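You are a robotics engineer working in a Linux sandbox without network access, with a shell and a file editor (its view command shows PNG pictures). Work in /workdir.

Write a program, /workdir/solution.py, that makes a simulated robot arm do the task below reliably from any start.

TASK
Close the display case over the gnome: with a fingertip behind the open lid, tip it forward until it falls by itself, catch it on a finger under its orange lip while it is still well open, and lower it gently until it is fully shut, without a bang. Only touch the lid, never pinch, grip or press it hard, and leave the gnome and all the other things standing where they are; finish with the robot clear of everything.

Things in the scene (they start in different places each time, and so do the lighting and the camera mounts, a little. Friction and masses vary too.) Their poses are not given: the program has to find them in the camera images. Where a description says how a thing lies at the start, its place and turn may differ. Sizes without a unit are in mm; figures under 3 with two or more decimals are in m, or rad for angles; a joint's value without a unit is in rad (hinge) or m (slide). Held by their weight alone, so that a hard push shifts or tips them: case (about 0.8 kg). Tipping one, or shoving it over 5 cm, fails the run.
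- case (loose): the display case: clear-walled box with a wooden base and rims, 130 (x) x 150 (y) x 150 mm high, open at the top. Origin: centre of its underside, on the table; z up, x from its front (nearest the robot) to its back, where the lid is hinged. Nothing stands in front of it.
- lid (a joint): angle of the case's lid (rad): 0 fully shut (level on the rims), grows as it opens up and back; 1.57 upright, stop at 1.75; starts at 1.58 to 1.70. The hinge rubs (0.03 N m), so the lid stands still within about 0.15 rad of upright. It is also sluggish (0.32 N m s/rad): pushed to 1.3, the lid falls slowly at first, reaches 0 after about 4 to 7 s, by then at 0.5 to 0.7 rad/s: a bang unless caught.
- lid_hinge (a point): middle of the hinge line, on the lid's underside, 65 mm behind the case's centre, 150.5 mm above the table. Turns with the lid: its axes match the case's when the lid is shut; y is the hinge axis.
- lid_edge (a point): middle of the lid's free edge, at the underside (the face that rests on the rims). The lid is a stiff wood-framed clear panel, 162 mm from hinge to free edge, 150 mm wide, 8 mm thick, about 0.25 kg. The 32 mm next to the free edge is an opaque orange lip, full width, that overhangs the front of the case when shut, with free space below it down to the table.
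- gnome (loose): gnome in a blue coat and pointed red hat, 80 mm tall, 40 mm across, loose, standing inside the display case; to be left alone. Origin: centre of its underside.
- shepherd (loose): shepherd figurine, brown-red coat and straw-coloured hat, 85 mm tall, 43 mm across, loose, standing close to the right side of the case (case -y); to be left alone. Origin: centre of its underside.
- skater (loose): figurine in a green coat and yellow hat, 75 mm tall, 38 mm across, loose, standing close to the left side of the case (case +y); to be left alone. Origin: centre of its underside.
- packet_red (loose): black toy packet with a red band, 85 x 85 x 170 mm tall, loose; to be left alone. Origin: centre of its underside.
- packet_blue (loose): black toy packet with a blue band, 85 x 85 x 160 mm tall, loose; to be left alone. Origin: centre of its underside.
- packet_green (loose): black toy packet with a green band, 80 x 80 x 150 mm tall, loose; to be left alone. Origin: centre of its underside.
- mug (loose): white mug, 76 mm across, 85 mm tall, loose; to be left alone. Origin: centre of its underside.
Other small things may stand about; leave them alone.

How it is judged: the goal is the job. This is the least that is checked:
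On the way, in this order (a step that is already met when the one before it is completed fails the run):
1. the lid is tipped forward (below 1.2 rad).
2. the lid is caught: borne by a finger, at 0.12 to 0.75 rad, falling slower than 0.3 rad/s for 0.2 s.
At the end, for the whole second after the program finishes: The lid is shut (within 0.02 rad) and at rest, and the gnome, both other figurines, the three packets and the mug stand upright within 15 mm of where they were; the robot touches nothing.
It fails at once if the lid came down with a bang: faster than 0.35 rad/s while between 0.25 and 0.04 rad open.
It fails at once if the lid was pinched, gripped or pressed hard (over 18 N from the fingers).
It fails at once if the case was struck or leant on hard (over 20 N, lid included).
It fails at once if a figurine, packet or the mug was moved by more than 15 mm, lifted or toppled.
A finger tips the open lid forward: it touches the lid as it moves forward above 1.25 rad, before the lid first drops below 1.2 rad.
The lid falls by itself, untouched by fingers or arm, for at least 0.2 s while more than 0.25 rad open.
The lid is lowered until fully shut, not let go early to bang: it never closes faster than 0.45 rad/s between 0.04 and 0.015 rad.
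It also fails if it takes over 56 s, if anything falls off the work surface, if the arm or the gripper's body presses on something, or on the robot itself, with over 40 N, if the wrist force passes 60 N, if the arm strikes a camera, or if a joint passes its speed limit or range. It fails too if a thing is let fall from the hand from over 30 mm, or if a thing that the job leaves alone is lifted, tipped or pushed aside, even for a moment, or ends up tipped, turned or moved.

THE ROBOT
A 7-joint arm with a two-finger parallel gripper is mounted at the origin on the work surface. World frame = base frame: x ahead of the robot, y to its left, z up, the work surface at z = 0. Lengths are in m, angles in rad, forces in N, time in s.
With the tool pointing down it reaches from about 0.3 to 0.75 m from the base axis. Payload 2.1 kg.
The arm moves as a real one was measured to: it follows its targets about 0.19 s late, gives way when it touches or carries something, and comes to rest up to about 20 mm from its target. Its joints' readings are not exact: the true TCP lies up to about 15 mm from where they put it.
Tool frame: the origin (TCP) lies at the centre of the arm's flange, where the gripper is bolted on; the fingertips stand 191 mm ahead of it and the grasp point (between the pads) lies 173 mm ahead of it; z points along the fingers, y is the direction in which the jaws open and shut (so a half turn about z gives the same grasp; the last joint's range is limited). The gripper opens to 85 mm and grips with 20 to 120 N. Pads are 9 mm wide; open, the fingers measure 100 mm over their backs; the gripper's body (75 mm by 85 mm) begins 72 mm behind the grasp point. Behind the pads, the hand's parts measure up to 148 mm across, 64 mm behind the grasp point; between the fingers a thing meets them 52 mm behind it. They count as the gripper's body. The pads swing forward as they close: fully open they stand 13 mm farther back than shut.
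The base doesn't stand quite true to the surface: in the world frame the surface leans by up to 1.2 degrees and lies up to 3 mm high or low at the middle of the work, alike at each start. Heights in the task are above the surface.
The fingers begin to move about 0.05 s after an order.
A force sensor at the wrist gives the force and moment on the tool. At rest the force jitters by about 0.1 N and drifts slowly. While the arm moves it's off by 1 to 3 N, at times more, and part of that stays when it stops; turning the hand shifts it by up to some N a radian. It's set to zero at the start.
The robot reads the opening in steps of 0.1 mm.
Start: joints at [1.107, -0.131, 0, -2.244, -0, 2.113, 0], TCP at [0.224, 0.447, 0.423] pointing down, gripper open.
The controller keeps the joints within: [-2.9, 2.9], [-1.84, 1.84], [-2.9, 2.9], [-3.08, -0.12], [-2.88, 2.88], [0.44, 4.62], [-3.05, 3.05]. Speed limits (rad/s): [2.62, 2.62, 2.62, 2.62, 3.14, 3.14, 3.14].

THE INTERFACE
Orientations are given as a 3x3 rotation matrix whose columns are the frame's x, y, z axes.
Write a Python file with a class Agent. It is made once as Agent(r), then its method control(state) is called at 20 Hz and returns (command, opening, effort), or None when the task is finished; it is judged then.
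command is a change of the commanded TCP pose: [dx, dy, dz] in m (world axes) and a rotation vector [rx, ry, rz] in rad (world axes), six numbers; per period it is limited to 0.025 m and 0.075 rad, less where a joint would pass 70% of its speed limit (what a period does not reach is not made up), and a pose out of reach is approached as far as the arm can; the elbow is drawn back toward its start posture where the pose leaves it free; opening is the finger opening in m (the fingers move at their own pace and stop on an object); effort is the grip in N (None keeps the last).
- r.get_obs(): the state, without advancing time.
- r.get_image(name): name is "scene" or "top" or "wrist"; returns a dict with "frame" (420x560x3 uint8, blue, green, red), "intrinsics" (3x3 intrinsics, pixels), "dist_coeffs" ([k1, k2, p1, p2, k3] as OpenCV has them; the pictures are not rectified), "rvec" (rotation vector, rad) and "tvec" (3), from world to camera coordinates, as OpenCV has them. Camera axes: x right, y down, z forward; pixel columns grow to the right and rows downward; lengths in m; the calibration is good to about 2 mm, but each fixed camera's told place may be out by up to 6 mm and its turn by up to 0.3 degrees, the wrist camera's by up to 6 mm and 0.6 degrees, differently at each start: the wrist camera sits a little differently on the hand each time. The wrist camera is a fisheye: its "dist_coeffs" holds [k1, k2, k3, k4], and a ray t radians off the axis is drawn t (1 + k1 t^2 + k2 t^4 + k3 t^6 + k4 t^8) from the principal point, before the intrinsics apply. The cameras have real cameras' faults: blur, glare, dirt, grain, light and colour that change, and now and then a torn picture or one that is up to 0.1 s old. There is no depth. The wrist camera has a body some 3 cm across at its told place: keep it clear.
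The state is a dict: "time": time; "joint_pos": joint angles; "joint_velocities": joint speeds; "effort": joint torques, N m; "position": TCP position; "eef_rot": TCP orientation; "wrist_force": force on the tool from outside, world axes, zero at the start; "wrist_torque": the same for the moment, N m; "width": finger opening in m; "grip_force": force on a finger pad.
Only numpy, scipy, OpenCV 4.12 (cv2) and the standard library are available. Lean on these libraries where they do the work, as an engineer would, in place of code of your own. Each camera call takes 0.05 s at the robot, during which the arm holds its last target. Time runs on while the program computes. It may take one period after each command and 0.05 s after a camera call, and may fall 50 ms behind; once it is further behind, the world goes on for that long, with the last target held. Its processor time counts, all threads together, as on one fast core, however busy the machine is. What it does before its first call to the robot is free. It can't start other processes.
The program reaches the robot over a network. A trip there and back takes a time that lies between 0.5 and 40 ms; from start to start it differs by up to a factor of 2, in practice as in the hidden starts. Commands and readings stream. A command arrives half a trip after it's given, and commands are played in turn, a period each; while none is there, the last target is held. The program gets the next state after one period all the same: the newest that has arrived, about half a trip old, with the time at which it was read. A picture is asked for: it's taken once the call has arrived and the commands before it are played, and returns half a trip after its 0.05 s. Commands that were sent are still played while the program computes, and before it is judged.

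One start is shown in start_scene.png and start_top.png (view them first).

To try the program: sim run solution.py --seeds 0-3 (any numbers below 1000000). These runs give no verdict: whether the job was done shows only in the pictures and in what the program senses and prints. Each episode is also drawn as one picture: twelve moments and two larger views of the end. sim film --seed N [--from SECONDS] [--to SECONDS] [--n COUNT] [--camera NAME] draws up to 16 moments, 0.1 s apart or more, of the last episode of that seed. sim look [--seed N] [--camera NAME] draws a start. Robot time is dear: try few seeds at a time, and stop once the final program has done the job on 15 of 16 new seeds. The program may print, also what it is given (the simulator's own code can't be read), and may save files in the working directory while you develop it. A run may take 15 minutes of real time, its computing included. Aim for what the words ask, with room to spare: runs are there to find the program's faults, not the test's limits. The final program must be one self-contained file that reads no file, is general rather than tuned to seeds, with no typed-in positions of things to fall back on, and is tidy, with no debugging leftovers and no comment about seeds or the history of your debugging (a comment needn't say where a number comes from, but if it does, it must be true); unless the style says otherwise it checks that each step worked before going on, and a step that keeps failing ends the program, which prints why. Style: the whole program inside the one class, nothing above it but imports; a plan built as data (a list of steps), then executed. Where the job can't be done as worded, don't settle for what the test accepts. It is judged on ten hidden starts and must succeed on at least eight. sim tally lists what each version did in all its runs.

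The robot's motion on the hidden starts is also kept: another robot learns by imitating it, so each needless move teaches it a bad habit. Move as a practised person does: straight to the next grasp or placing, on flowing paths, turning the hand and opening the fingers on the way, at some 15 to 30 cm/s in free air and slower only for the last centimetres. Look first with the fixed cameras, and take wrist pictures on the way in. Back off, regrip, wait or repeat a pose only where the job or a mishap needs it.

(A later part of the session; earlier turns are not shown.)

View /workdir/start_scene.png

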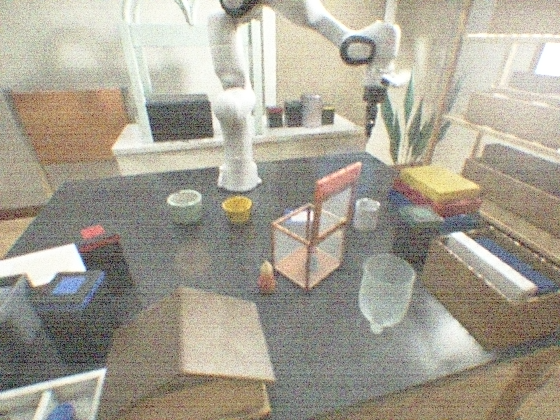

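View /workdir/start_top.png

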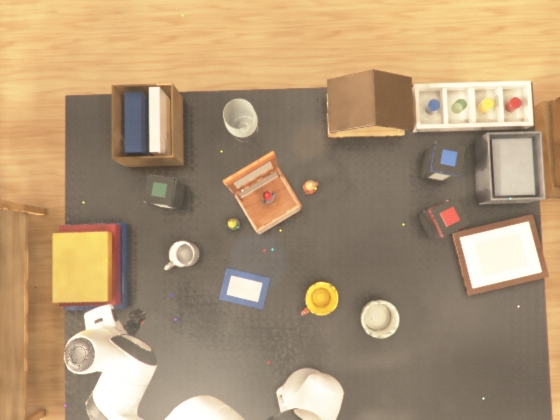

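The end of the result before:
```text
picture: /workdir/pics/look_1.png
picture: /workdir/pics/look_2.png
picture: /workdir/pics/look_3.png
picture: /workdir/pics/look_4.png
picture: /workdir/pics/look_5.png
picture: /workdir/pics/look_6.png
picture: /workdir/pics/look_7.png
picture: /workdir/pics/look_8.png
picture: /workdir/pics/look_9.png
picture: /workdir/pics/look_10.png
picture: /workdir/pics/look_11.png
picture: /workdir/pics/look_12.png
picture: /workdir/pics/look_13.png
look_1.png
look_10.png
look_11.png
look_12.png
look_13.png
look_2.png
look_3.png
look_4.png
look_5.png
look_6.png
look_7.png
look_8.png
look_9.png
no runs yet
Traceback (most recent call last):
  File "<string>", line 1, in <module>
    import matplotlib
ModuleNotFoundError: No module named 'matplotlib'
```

```bash
cd /workdir; cat > mont.py <<'E'
import cv2,sys,numpy as np
def mont(ims,cols):
    ims=list(ims)
    while len(ims)%cols: ims.append(np.zeros_like(ims[0]))
    return np.vstack([np.hstack(ims[i:i+cols]) for i in range(0,len(ims),cols)])
if __name__=="__main__":
    cv2.imwrite(sys.argv[1],mont([cv2.imread(f) for f in sys.argv[3:]],int(sys.argv[2])))
E
python3 mont.py a.png 3 pics/look_{1,3,5,7,9,11}.png; python3 mont.py b.png 3 pics/look_{2,4,6,8,10,12}.png
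```

View /workdir/a.png

View /workdir/b.png

View /workdir/pics/look_13.png

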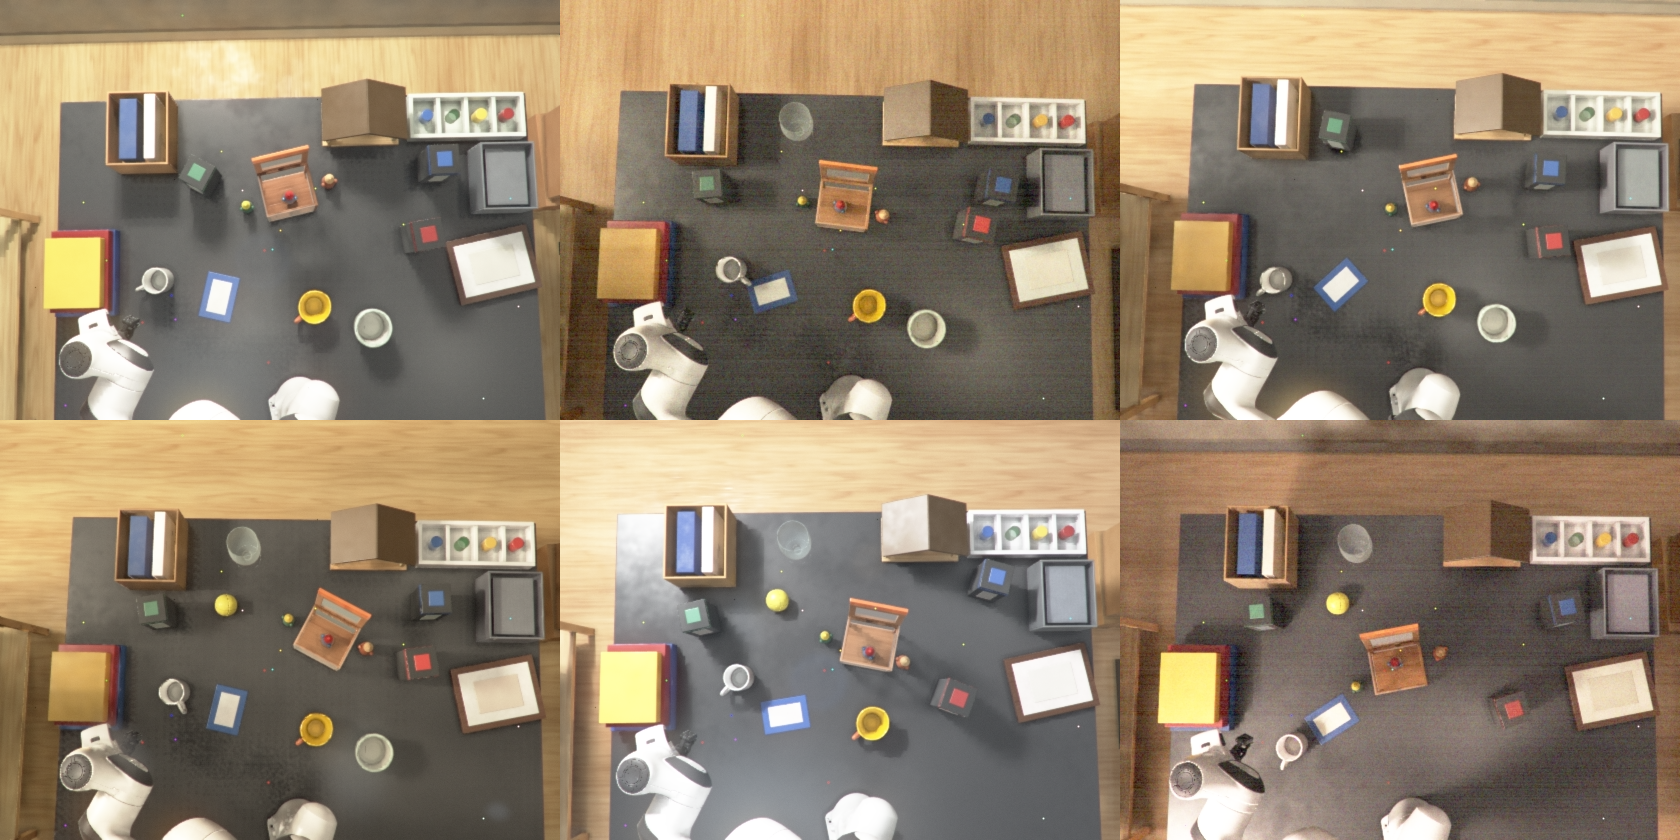

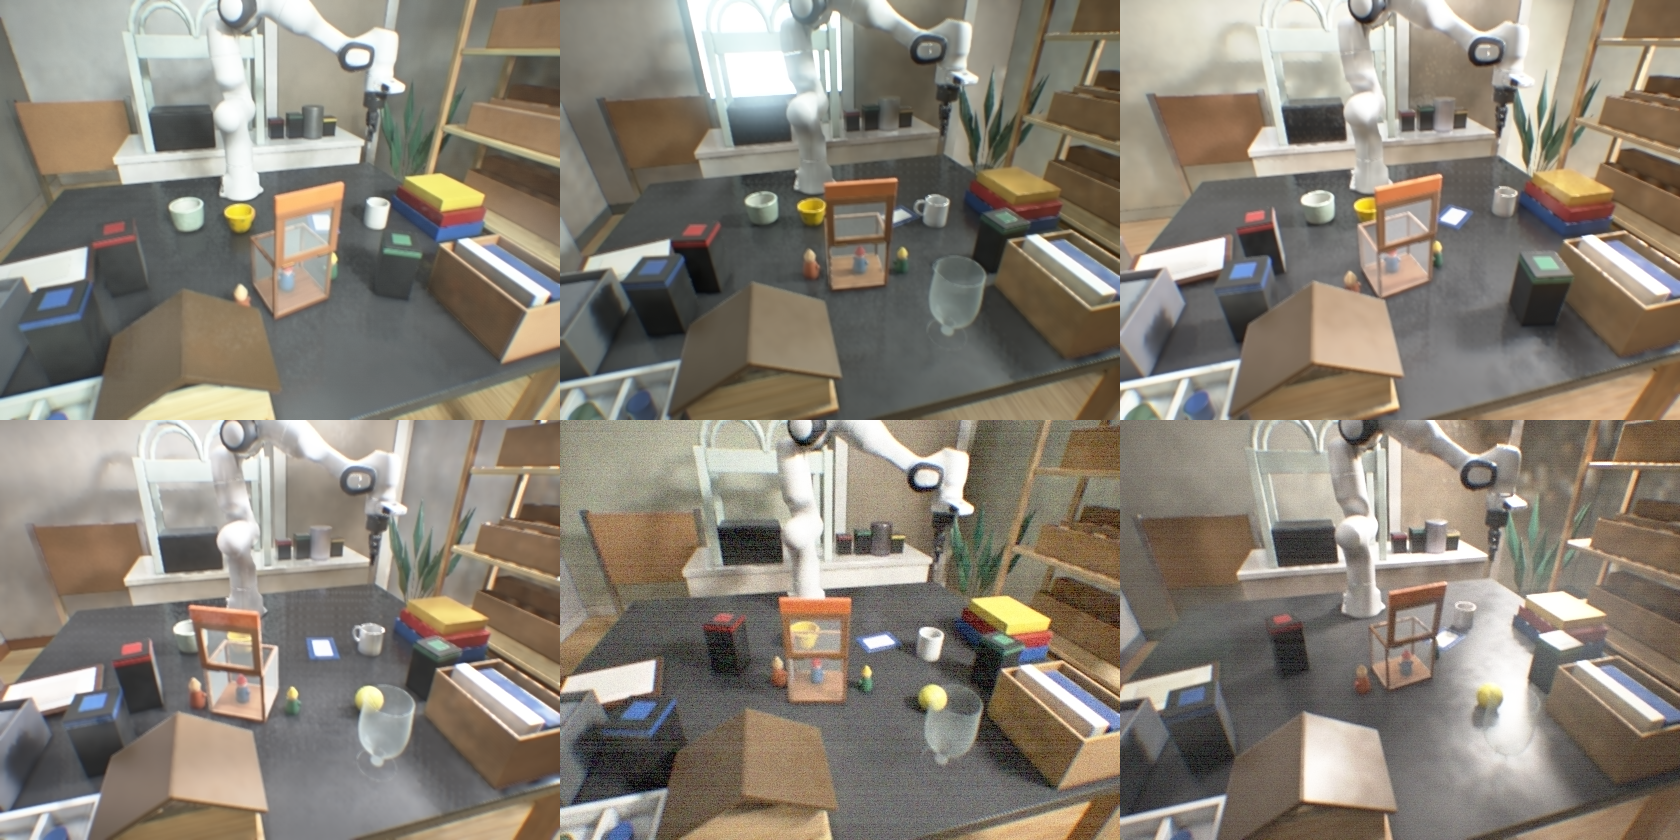

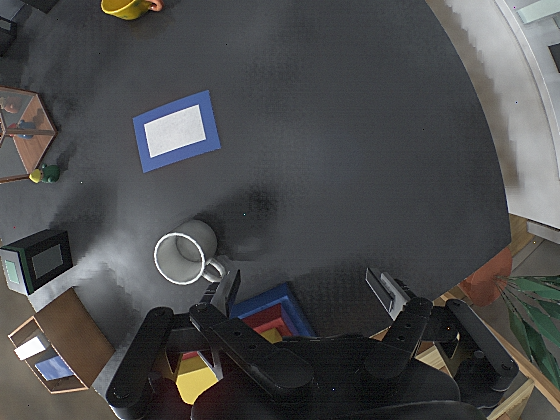

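```bash
cd /workdir; mkdir -p data; cat > grab.py <<'E'
import numpy as np, pickle, os, time
class Agent:
    def __init__(s,r):
        s.r=r
    def control(s,st):
        d={'state':st}
        for n in ('scene','top','wrist'):
            d[n]=[s.r.get_image(n) for _ in range(3 if n!='wrist' else 1)]
        key='%.4f'%abs(d['top'][0]['tvec'][0]*1000)
        pickle.dump(d,open('data/g_%s.pkl'%key,'wb'))
        print(key)
        return None
E
time sim run grab.py --seeds 0-11; python3 -c "
import pickle,glob,cv2,numpy as np
np.set_printoptions(precision=4,suppress=True)
for i,f in enumerate(glob.glob('data/g*')[:4]):
    d=pickle.load(open(f,'rb'))
    if i==0: print(d['state'])
    for n in ('scene','top','wrist'):
        c=d[n][0];R=cv2.Rodrigues(np.array(c['rvec']))[0];p=-R.T@np.ravel(c['tvec'])
        print(n,p,R[2],np.ravel(c['intrinsics'])[[0,2,4,5]],c['dist_coeffs'])
    E=np.array(d['state']['eef_rot']);print(E.T@(p-d['state']['position']),'\n',E.T@R.T)
"
```

```text
seed 0: ran (1.93 s)
  peaks (forces smoothed over 0.04 s; joint_speed as a share of its limit): {'wrist_N': 0.07, 'joint_speed': 0.0}
  printed:
    7.1888
seed 1: ran (1.82 s)
  peaks (forces smoothed over 0.04 s; joint_speed as a share of its limit): {'wrist_N': 0.07, 'joint_speed': 0.0}
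  printed:
    30.6171
seed 2: ran (1.93 s)
  peaks (forces smoothed over 0.04 s; joint_speed as a share of its limit): {'wrist_N': 0.07, 'joint_speed': 0.0}
  printed:
    6.5658
seed 3: ran (1.82 s)
  peaks (forces smoothed over 0.04 s; joint_speed as a share of its limit): {'wrist_N': 0.07, 'joint_speed': 0.0}
  printed:
    16.6642
seed 4: ran (1.81 s)
  peaks (forces smoothed over 0.04 s; joint_speed as a share of its limit): {'wrist_N': 0.07, 'joint_speed': 0.0}
  printed:
    17.7627
seed 5: ran (1.83 s)
  peaks (forces smoothed over 0.04 s; joint_speed as a share of its limit): {'wrist_N': 0.07, 'joint_speed': 0.0}
  printed:
    13.1862
seed 6: ran (1.84 s)
  peaks (forces smoothed over 0.04 s; joint_speed as a share of its limit): {'wrist_N': 0.07, 'joint_speed': 0.0}
  printed:
    8.0414
seed 7: ran (1.93 s)
  peaks (forces smoothed over 0.04 s; joint_speed as a share of its limit): {'wrist_N': 0.07, 'joint_speed': 0.0}
  printed:
    12.3761
seed 8: ran (1.81 s)
  peaks (forces smoothed over 0.04 s; joint_speed as a share of its limit): {'wrist_N': 0.07, 'joint_speed': 0.0}
  printed:
    19.4938
seed 9: ran (1.93 s)
  peaks (forces smoothed over 0.04 s; joint_speed as a share of its limit): {'wrist_N': 0.07, 'joint_speed': 0.0}
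  printed:
    24.7774
seed 10: ran (1.84 s)
  peaks (forces smoothed over 0.04 s; joint_speed as a share of its limit): {'wrist_N': 0.07, 'joint_speed': 0.0}
  printed:
    12.4910
seed 11: ran (1.82 s)
  peaks (forces smoothed over 0.04 s; joint_speed as a share of its limit): {'wrist_N': 0.07, 'joint_speed': 0.0}
  printed:
    29.4261
12 run
{'time': 0.0, 'joint_pos': array([ 1.107 , -0.1287,  0.    , -2.2457,  0.    ,  2.1123, -0.    ]), 'joint_velocities': array([-0.    ,  0.0004,  0.0014, -0.    ,  0.0005,  0.0003, -0.0005]), 'effort': array([  0.4227, -26.8277,   0.2752,  23.6911,   0.6891,   2.502 ,
         0.0764]), 'position': array([0.2236, 0.447 , 0.4206]), 'eef_rot': array([[ 0.4474,  0.8944, -0.0021],
       [ 0.8943, -0.4474, -0.0042],
       [-0.0047, -0.    , -1.    ]]), 'wrist_force': array([0., 0., 0.]), 'wrist_torque': array([-0.0062,  0.0042,  0.0113]), 'grip_force': 0.0, 'width': 0.085436}
scene [ 1.1812 -0.1499  0.5549] [-0.8511  0.2042 -0.4837] [305.0833 279.7917 305.0833 209.7917] [0. 0. 0. 0. 0.]
top [0.3705 0.0276 1.6442] [ 0.1091  0.0008 -0.994 ] [532.7 292.8 532.7 218.6] [-0.0148  0.      0.      0.      0.    ]
wrist [0.2093 0.3756 0.4016] [ 0.109   0.2181 -0.9698] [261.4605 280.641  261.6005 228.2495] [-0.026   0.0092 -0.009   0.0022]
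[-0.0701  0.0192  0.0193] 
 [[-0.0017  0.9687  0.2484]
 [-1.     -0.0018 -0.0001]
 [ 0.0003 -0.2484  0.9687]]
scene [ 1.1898 -0.1275  0.5779] [-0.8316  0.2011 -0.5177] [305.0833 279.7917 305.0833 209.7917] [0. 0. 0. 0. 0.]
top [0.4103 0.0276 1.6709] [ 0.0675 -0.0164 -0.9976] [532.7 292.8 532.7 218.6] [-0.0148  0.      0.      0.      0.    ]
wrist [0.2093 0.3756 0.4016] [ 0.109   0.2181 -0.9698] [261.4605 280.641  261.6005 228.2495] [-0.026   0.0092 -0.009   0.0022]
[-0.0701  0.0192  0.0193] 
 [[-0.0017  0.9687  0.2483]
 [-1.     -0.0017 -0.0001]
 [ 0.0003 -0.2483  0.9687]]
scene [ 1.1897 -0.1541  0.5557] [-0.8479  0.232  -0.4767] [305.0833 279.7917 305.0833 209.7917] [0. 0. 0. 0. 0.]
top [0.3736 0.0372 1.6601] [ 0.1059 -0.0106 -0.9943] [532.7 292.8 532.7 218.6] [-0.0148  0.      0.      0.      0.    ]
wrist [0.2093 0.3756 0.4016] [ 0.109   0.2181 -0.9698] [261.4605 280.641  261.6005 228.2495] [-0.026   0.0092 -0.009   0.0022]
[-0.0701  0.0192  0.0193] 
 [[-0.0017  0.9687  0.2483]
 [-1.     -0.0017 -0.0001]
 [ 0.0003 -0.2483  0.9687]]
scene [ 1.2052 -0.1417  0.5812] [-0.8422  0.1868 -0.5058] [305.0833 279.7917 305.0833 209.7917] [0. 0. 0. 0. 0.]
top [0.398  0.0374 1.6666] [ 0.0788 -0.005  -0.9969] [532.7 292.8 532.7 218.6] [-0.0148  0.      0.      0.      0.    ]
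wrist [0.2093 0.3756 0.4016] [ 0.109   0.2181 -0.9698] [261.4605 280.641  261.6005 228.2495] [-0.026   0.0092 -0.009   0.0022]
[-0.0701  0.0192  0.0193] 
 [[-0.0017  0.9687  0.2483]
 [-1.     -0.0018 -0.0001]
 [ 0.0003 -0.2483  0.9687]]

real	0m15.588s
user	0m0.012s
sys	0m0.012s
```

```bash
cd /workdir; i=0; for k in 7.1888 30.6171 6.5658 16.6642 17.7627 13.1862 8.0414 12.3761 19.4938 24.7774 12.4910 29.4261; do mv data/g_$k.pkl data/s$i.pkl; i=$((i+1)); done
cat > v.py <<'E'
import pickle,cv2,numpy as np
from mont import mont
for n in('top','scene'):
  ims=[]
  for i in range(12):
    d=pickle.load(open(f'data/s{i}.pkl','rb'));c=d[n][0]
    u=cv2.projectPoints(np.array([[.56,.05,.15]]),np.array(c['rvec']),np.array(c['tvec']),np.array(c['intrinsics']),np.array(c['dist_coeffs']))[0].ravel().astype(int)
    h=75 if n=='top' else 90
    ims.append(cv2.resize(c['frame'][u[1]-h:u[1]+h,u[0]-h:u[0]+h],(450,450),interpolation=cv2.INTER_CUBIC))
  cv2.imwrite(n+'.png',mont(ims,4))
E
python3 v.py; ls pics
```

View /workdir/top.png

View /workdir/scene.png

```text
look_1.png
look_10.png
look_11.png
look_12.png
look_13.png
look_2.png
look_3.png
look_4.png
look_5.png
look_6.png
look_7.png
look_8.png
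look_9.png
```

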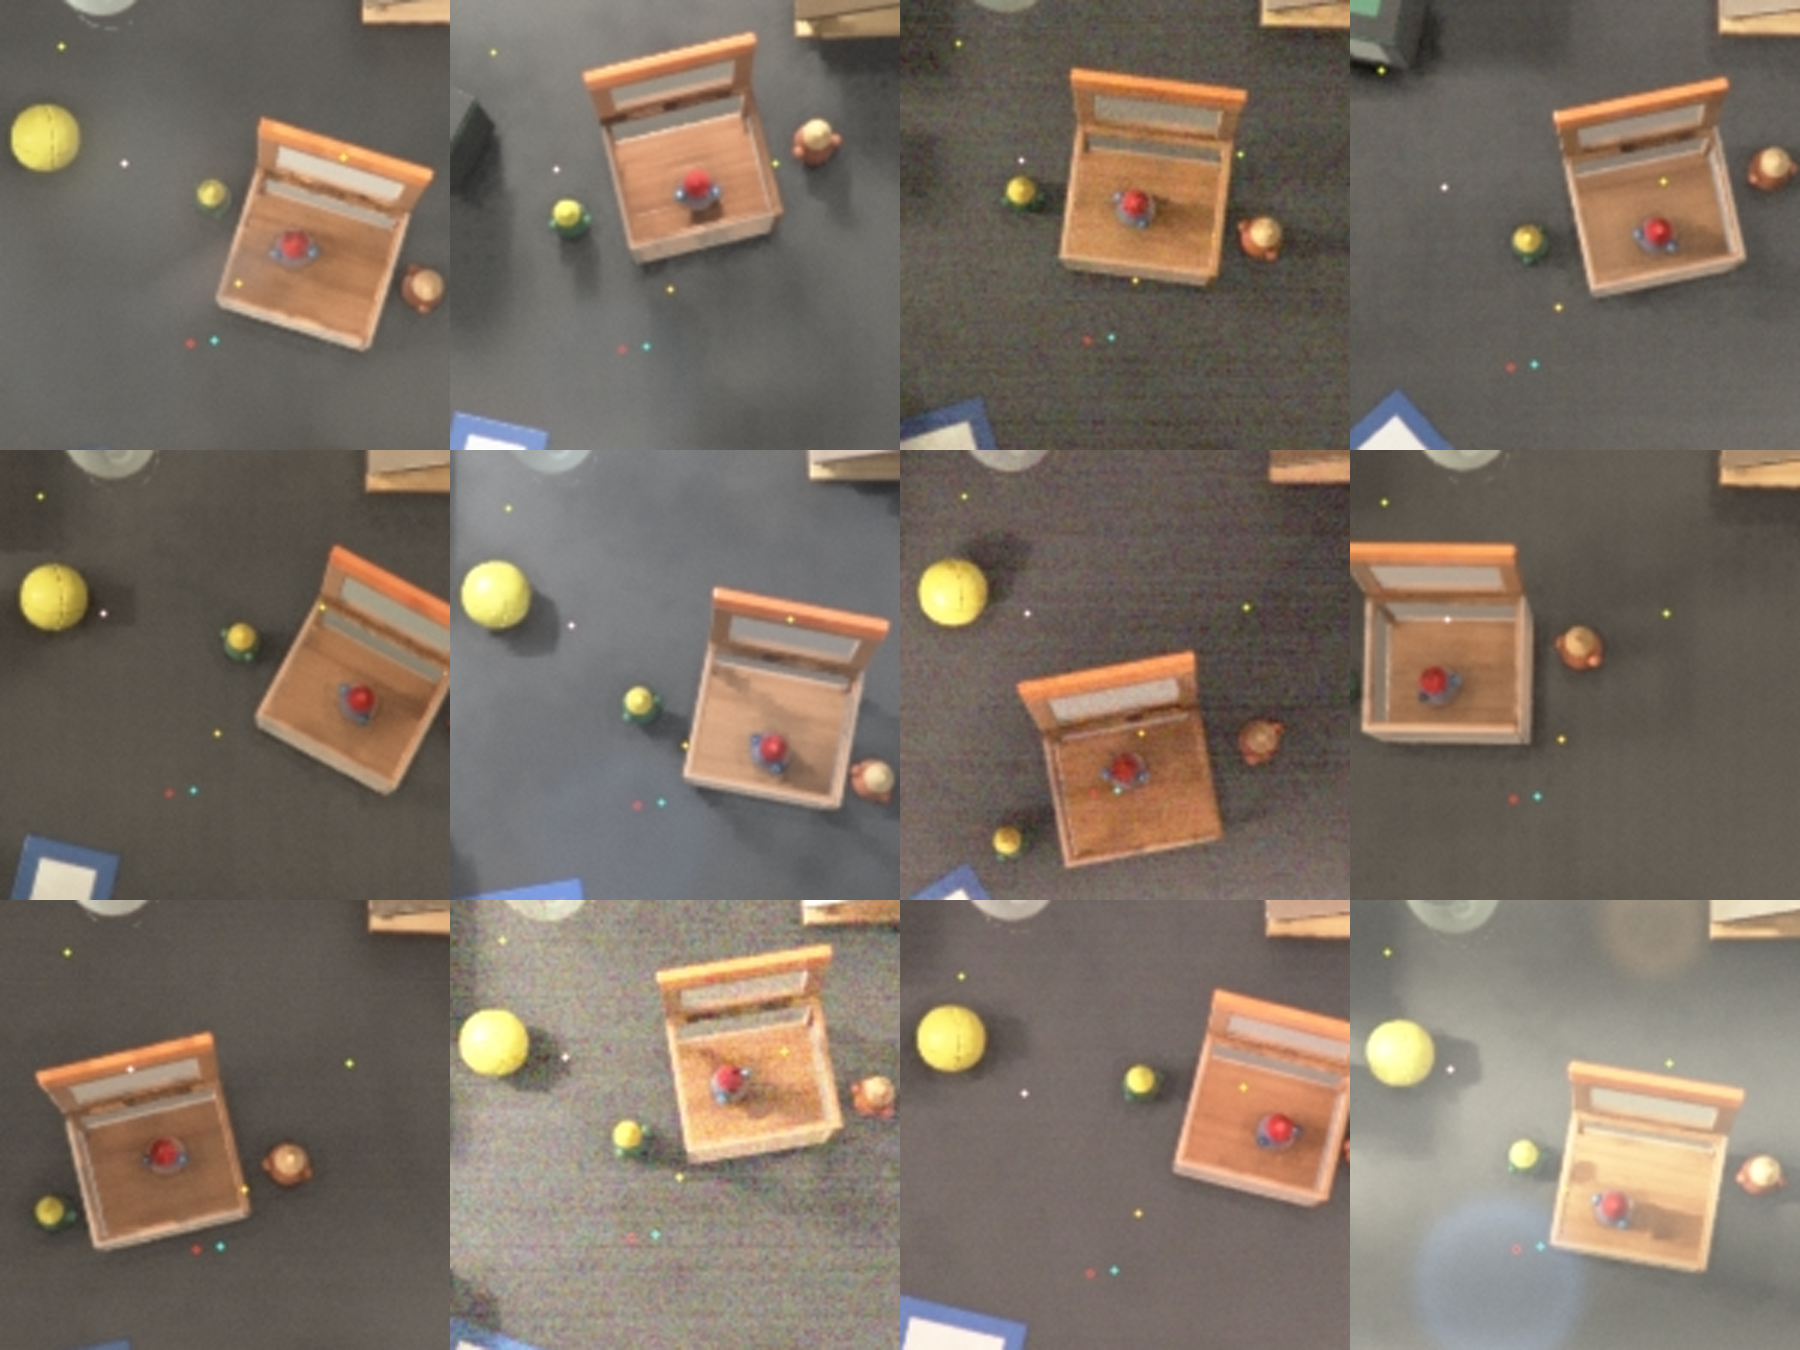

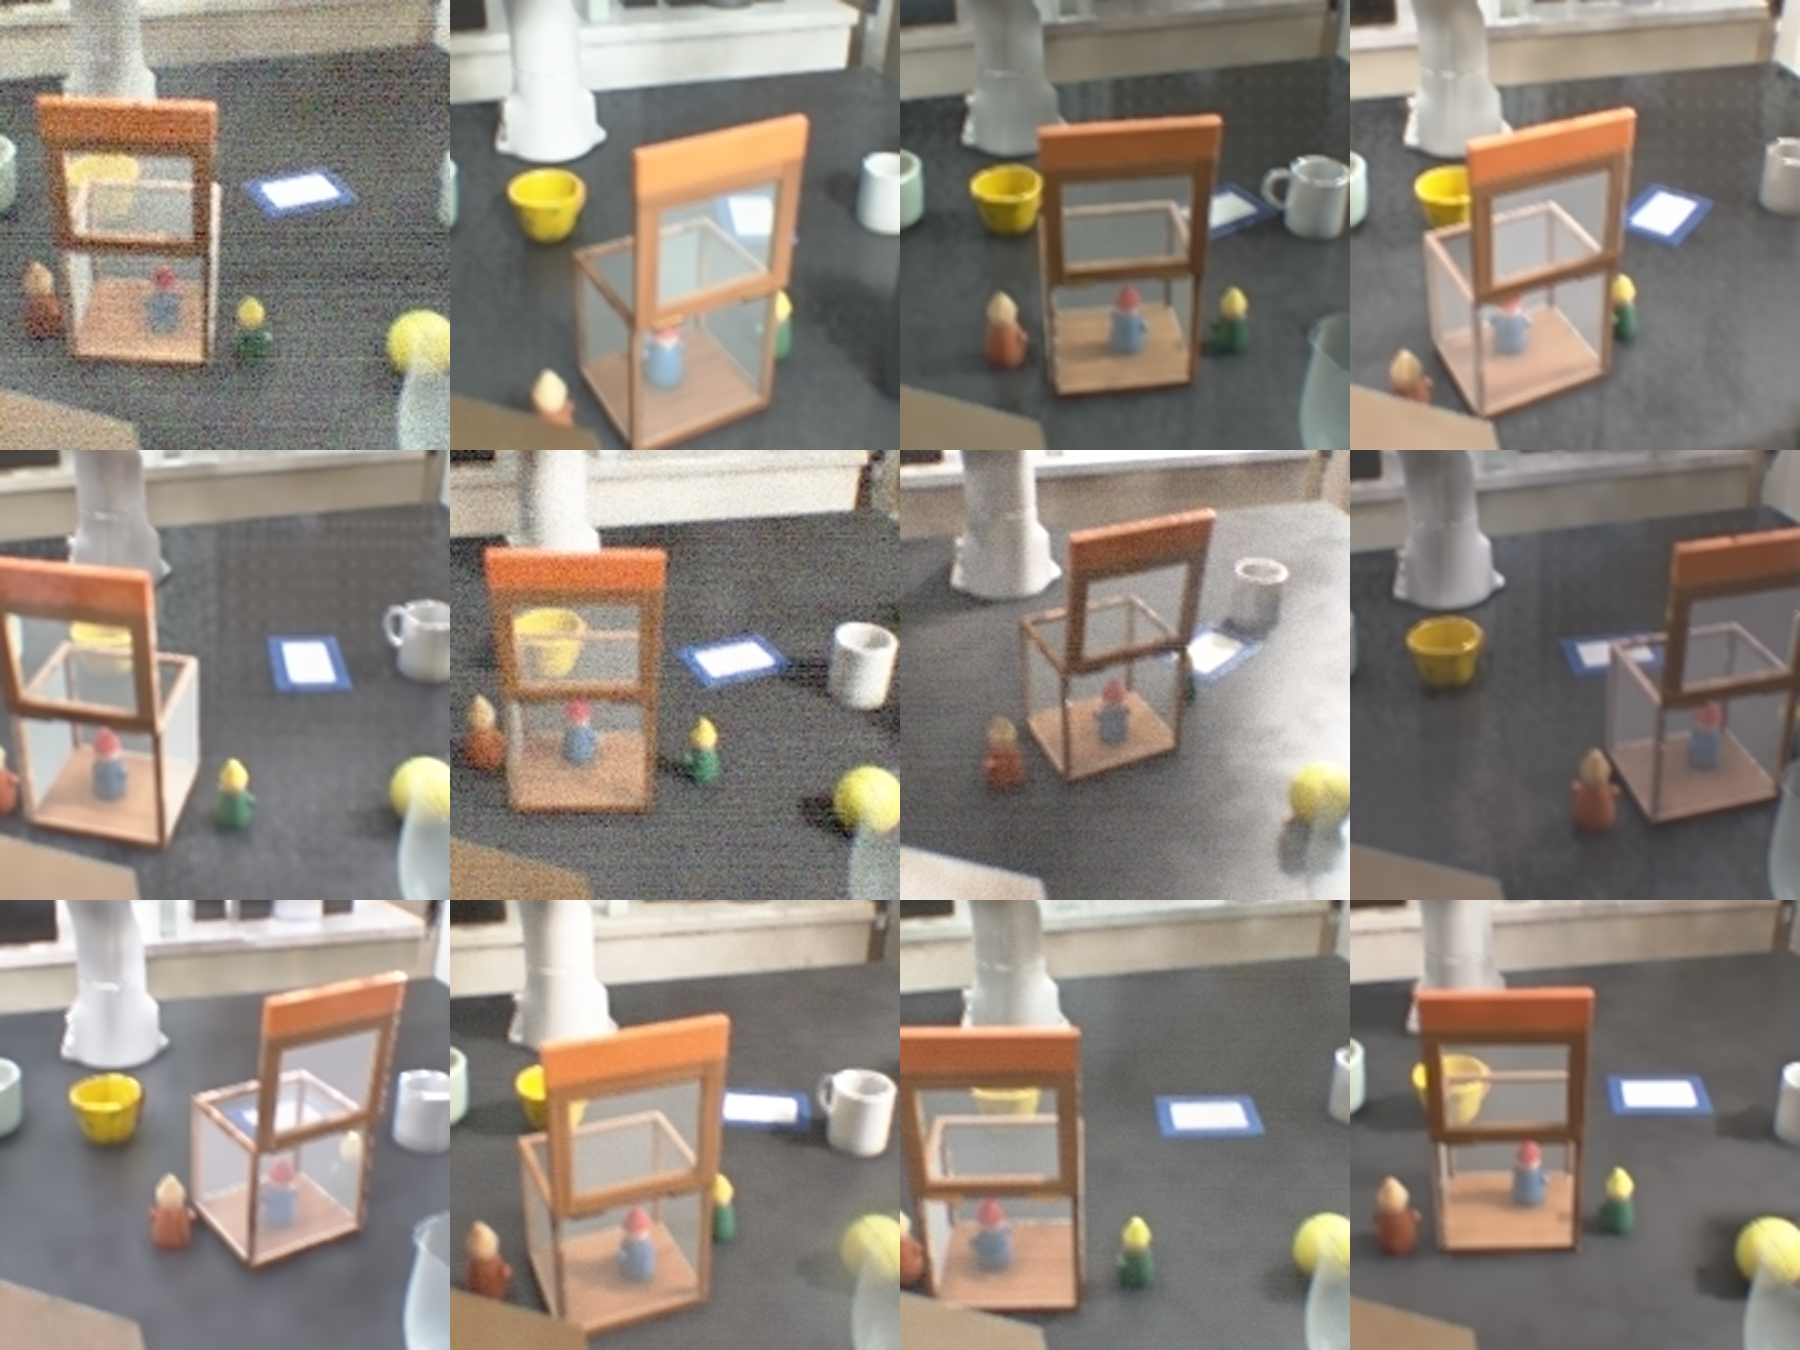

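```bash
cd /workdir; cat > kin.py <<'E'
import numpy as np
from scipy.spatial.transform import Rotation as Ro
np.set_printoptions(precision=3,suppress=True,linewidth=160)
DH=[(0,.333,0),(0,0,-1),(0,.316,1),(.0825,0,1),(-.0825,.384,-1),(0,0,1),(.088,.107,1)]
q0=np.array([1.107,-.131,0,-2.244,0,2.113,0])
lo=np.array([-2.9,-1.84,-2.9,-3.08,-2.88,.44,-3.05]);hi=np.array([2.9,1.84,2.9,-.12,2.88,4.62,3.05])
def fk(q):
    T=np.eye(4);Ts=[]
    for (a,d,al),t in zip(DH,q):
        ca,sa=np.cos(al*np.pi/2),np.sin(al*np.pi/2);c,s=np.cos(t),np.sin(t)
        T=T@np.array([[c,-s,0,a],[s*ca,c*ca,-sa,-d*sa],[s*sa,c*sa,ca,d*ca],[0,0,0,1]]);Ts.append(T)
    return Ts
def ik(p,R,q=q0):
    q=q.copy()
    for i in range(150):
        Ts=fk(q);T=Ts[-1]
        e=np.r_[p-T[:3,3],Ro.from_matrix(R@T[:3,:3].T).as_rotvec()]
        J=np.array([np.r_[np.cross(A[:3,2],T[:3,3]-A[:3,3]),A[:3,2]] for A in Ts]).T
        Ji=J.T@np.linalg.inv(J@J.T+1e-4*np.eye(6))
        dq=Ji@e*.2+(np.eye(7)-Ji@J)@(q0-q)*.05
        q=np.clip(q+dq*min(1,.1/abs(dq).max()),lo,hi)
    return q,np.linalg.norm(e[:3]),np.linalg.svd(J)[1][-1],Ts
if __name__=="__main__":
  print(fk(q0)[-1])
  D=np.array([[0,1,0],[1,0,0],[0,0,-1.]])
  for name,tip,R in [('front45',(-.082,0,.135),Ro.from_euler('y',-45,True).as_matrix()@D),
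     ('side',(-.085,.055,.135),Ro.from_euler('x',-55,True).as_matrix()@D),
     ('tip 40/15',(.115,.045,.29),Ro.from_euler('xy',[-40,-15],True).as_matrix()@D),
     ('tip 45/z15',(.115,.045,.29),Ro.from_euler('xyz',[-45,-15,15],True).as_matrix()@D)]:
    print(name)
    for r in(.47,.63):
      for b,dy in((-.15,-.35),(-.15,.35),(.3,-.35),(.3,.35)):
        C=Ro.from_euler('z',b+dy).as_matrix();p=np.array([r*np.cos(b),r*np.sin(b),0])+C@tip;W=C@R
        q,e,s,Ts=ik(p-.191*W[:,2],W);print(r,b,dy,q,'err %.3f sv %.3f'%(e,s),'wrist',Ts[4][:3,3])
E
python3 kin.py
cat > vis.py <<'E'
import cv2, itertools
import numpy as np
from scipy import ndimage, optimize
from scipy.spatial.transform import Rotation
class V:
    def cam(s,ims):
        im=ims[0];f=np.median([i['frame'] for i in ims],axis=0).astype(np.float32)
        return dict(R=cv2.Rodrigues(np.array(im['rvec'],float))[0],t=np.ravel(im['tvec']),K=np.array(im['intrinsics']),D=np.array(im['dist_coeffs'],float),warm=f@np.float32([-.3,-.7,1]),frame=f)
    def coarse(s,c):
        st=.005;xs=np.arange(.2,.95,st);ys=np.arange(-.55,.55,st)
        P=np.stack([*np.meshgrid(xs,ys,indexing='ij'),np.full((len(xs),len(ys)),.15)],-1).reshape(-1,3)
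        u=cv2.projectPoints(P,c['R'],c['t'],c['K'],c['D'])[0].reshape(len(xs),len(ys),2).astype(np.float32)
        m=cv2.remap(cv2.GaussianBlur(c['warm'],(0,0),1),u,None,cv2.INTER_LINEAR)
        g=np.arange(-26,27)*st;X,Y=np.meshgrid(g,g,indexing='ij');out=[];yaws=np.radians(np.arange(-56,57,4))
        for a in yaws:
            x=X*np.cos(a)+Y*np.sin(a)+.02;y=-X*np.sin(a)+Y*np.cos(a)
            t=((abs(y)<.075)&(x>-.068)&(x<.11))*1.+((abs(y)<.083)&(abs(x-.11)<.01))*1.-((abs(y)<.06)&(abs(x-.07)<.025))*.5
            out.append(cv2.matchTemplate(m,cv2.GaussianBlur(t.astype(np.float32),(0,0),1),cv2.TM_CCOEFF_NORMED))
        out=np.array(out);res=[]
        for n in range(2):
            k,i,j=np.unravel_index(out.argmax(),out.shape);a=yaws[k]
            res.append([xs[i+26]-.02*np.cos(a),ys[j+26]-.02*np.sin(a),a,out.max()]);out[:,max(i-20,0):i+20,max(j-20,0):j+20]=0
        return np.array(res)
if __name__=="__main__":
    import pickle,time
    np.set_printoptions(precision=3,suppress=True)
    for i in range(12):
        d=pickle.load(open(f'data/s{i}.pkl','rb'));t=time.time();r=V().coarse(V().cam(d['top']));print(i,r.ravel(),'%.2f %.2f'%(np.hypot(*r[0,:2]),r[0,2]-np.arctan2(r[0,1],r[0,0])),round(time.time()-t,2))
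E
python3 vis.py
python3 -c "
import pickle,cv2,numpy as np
from mont import mont
D=[pickle.load(open(f'data/s{i}.pkl','rb')) for i in range(12)]
cv2.imwrite('a.png',mont([cv2.resize((255*(d['wrist'][0]['frame'][240:350,160:460]/255)**.6).astype('u1'),None,fx=3,fy=3,interpolation=cv2.INTER_CUBIC) for d in D[:10]],2))
cv2.imwrite('b.png',mont([d['top'][0]['frame'] for d in D[7:]+D[:1]],3))"
```

View /workdir/a.png

View /workdir/b.png

```text
[[ 0.447  0.894  0.     0.224]
 [ 0.894 -0.447 -0.     0.447]
 [-0.     0.    -1.     0.423]
 [ 0.     0.     0.     1.   ]]
front45
0.47 -0.15 -0.35 [ 0.509 -0.613 -0.582 -3.065 -1.892  2.517  0.518] err 0.000 sv 0.084 wrist [ 0.198 -0.011  0.377]
0.47 -0.15 0.35 [ 0.167 -0.155 -1.104 -3.08  -1.218  3.75  -1.471] err 0.002 sv 0.056 wrist [ 0.12  -0.15   0.285]
0.47 0.3 -0.35 [ 0.828 -0.568 -0.441 -3.056 -1.885  2.598  0.556] err 0.000 sv 0.082 wrist [0.186 0.077 0.379]
0.47 0.3 0.35 [ 0.364 -0.099 -0.839 -3.074 -1.236  3.807 -1.426] err 0.000 sv 0.067 wrist [ 0.175 -0.085  0.284]
0.63 -0.15 -0.35 [ 0.521 -0.013 -0.607 -2.53  -1.949  2.824  0.693] err 0.000 sv 0.100 wrist [ 0.368 -0.032  0.386]
0.63 -0.15 0.35 [ 0.043  0.274 -0.661 -2.564 -1.191  3.869 -0.998] err 0.000 sv 0.114 wrist [ 0.294 -0.209  0.294]
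0.63 0.3 -0.35 [ 0.744 -0.011 -0.38  -2.53  -1.95   2.827  0.695] err 0.000 sv 0.107 wrist [0.346 0.132 0.386]
0.63 0.3 0.35 [ 0.329  0.244 -0.494 -2.573 -1.183  3.827 -1.035] err 0.000 sv 0.106 wrist [ 0.353 -0.059  0.292]
side
0.47 -0.15 -0.35 [ 0.737  0.419 -0.348 -1.993 -0.427  1.591 -0.519] err 0.000 sv 0.195 wrist [0.474 0.215 0.368]
0.47 -0.15 0.35 [ 0.781 -0.083 -0.283 -2.682 -1.017  1.931 -0.545] err 0.000 sv 0.197 wrist [0.286 0.155 0.368]
0.47 0.3 -0.35 [ 1.017  0.402 -0.165 -1.987 -0.48   1.564 -0.473] err 0.000 sv 0.198 wrist [0.337 0.399 0.37 ]
0.47 0.3 0.35 [ 1.008 -0.081 -0.06  -2.684 -1.005  1.945 -0.553] err 0.000 sv 0.203 wrist [0.189 0.263 0.367]
0.63 -0.15 -0.35 [ 0.556  0.836 -0.358 -1.327 -0.411  1.44  -0.762] err 0.000 sv 0.121 wrist [0.621 0.206 0.358]
0.63 -0.15 0.35 [ 0.737  0.268 -0.455 -2.269 -1.02   2.083 -0.753] err 0.000 sv 0.208 wrist [0.428 0.134 0.359]
0.63 0.3 -0.35 [ 0.93   0.82  -0.247 -1.322 -0.477  1.417 -0.724] err 0.000 sv 0.122 wrist [0.472 0.454 0.36 ]
0.63 0.3 0.35 [ 0.983  0.25  -0.243 -2.263 -1.064  2.04  -0.731] err 0.000 sv 0.222 wrist [0.329 0.307 0.36 ]
tip 40/15
0.47 -0.15 -0.35 [ 0.591  0.314 -0.487 -1.695 -0.556  1.698 -0.717] err 0.000 sv 0.162 wrist [0.544 0.098 0.537]
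0.47 -0.15 0.35 [ 0.689 -0.104 -0.393 -2.212 -0.905  2.077 -0.901] err 0.000 sv 0.208 wrist [0.407 0.117 0.527]
0.47 0.3 -0.35 [ 0.875  0.295 -0.294 -1.69  -0.609  1.672 -0.685] err 0.000 sv 0.167 wrist [0.449 0.323 0.538]
0.47 0.3 0.35 [ 0.909 -0.098 -0.171 -2.215 -0.884  2.094 -0.913] err 0.000 sv 0.220 wrist [0.315 0.282 0.526]
0.63 -0.15 -0.35 [ 0.277  1.068 -0.52  -0.507 -0.279  1.378 -1.037] err 0.009 sv 0.006 wrist [0.689 0.094 0.516]
0.63 -0.15 0.35 [ 0.556  0.365 -0.441 -1.685 -0.67   2.178 -1.166] err 0.000 sv 0.158 wrist [0.554 0.106 0.511]
0.63 0.3 -0.35 [ 0.716  1.065 -0.484 -0.505 -0.31   1.374 -1.03 ] err 0.009 sv 0.006 wrist [0.58  0.384 0.517]
0.63 0.3 0.35 [ 0.857  0.347 -0.265 -1.679 -0.739  2.147 -1.132] err 0.000 sv 0.165 wrist [0.454 0.335 0.513]
tip 45/z15
0.47 -0.15 -0.35 [ 0.649  0.201 -0.486 -1.882 -0.743  1.825 -0.775] err 0.000 sv 0.180 wrist [0.504 0.105 0.521]
0.47 -0.15 0.35 [ 0.655 -0.211 -0.38  -2.366 -1.118  2.224 -0.951] err 0.000 sv 0.214 wrist [0.372 0.094 0.51 ]
0.47 0.3 -0.35 [ 0.903  0.187 -0.272 -1.878 -0.78   1.8   -0.753] err 0.000 sv 0.190 wrist [0.41  0.314 0.522]
0.47 0.3 0.35 [ 0.878 -0.199 -0.167 -2.371 -1.08   2.262 -0.971] err 0.000 sv 0.228 wrist [0.293 0.246 0.509]
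0.63 -0.15 -0.35 [ 0.408  0.756 -0.455 -1.103 -0.52   1.738 -1.057] err 0.000 sv 0.092 wrist [0.655 0.097 0.503]
0.63 -0.15 0.35 [ 0.583  0.256 -0.481 -1.883 -0.878  2.402 -1.196] err 0.000 sv 0.167 wrist [0.518 0.079 0.494]
0.63 0.3 -0.35 [ 0.798  0.74  -0.351 -1.098 -0.59   1.718 -1.031] err 0.000 sv 0.092 wrist [0.548 0.371 0.505]
0.63 0.3 0.35 [ 0.853  0.24  -0.283 -1.877 -0.936  2.37  -1.168] err 0.000 sv 0.180 wrist [0.434 0.296 0.496]
0 [ 0.531 -0.029 -0.279  0.914  0.737  0.383 -0.419  0.525] 0.53 -0.22 0.04
1 [ 0.615  0.036  0.209  0.901  0.712  0.394 -0.489  0.518] 0.62 0.15 0.03
2 [ 0.59   0.031 -0.07   0.897  0.741  0.367 -0.349  0.506] 0.59 -0.12 0.03
3 [ 0.58  -0.024  0.209  0.891  0.31  -0.035  0.     0.504] 0.58 0.25 0.03
4 [ 0.547 -0.071 -0.489  0.909  0.722  0.384 -0.489  0.518] 0.55 -0.36 0.03
5 [ 0.515 -0.041 -0.209  0.921  0.722  0.384 -0.489  0.518] 0.52 -0.13 0.03
6 [ 0.46   0.046  0.209  0.93   0.795 -0.155  0.     0.522] 0.46 0.11 0.03
7 [ 0.57   0.179  0.07   0.863  0.31  -0.035  0.     0.497] 0.60 -0.23 0.03
8 [ 0.521  0.114  0.279  0.902  0.741  0.371 -0.279  0.546] 0.53 0.06 0.03
9 [ 0.605 -0.028  0.14   0.877  0.31  -0.025  0.     0.491] 0.61 0.19 0.03
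10 [ 0.571 -0.079 -0.279  0.89   0.31  -0.03   0.     0.502] 0.58 -0.14 0.03
11 [ 0.495 -0.007 -0.14   0.898  0.458  0.359  0.559  0.517] 0.50 -0.13 0.03
```

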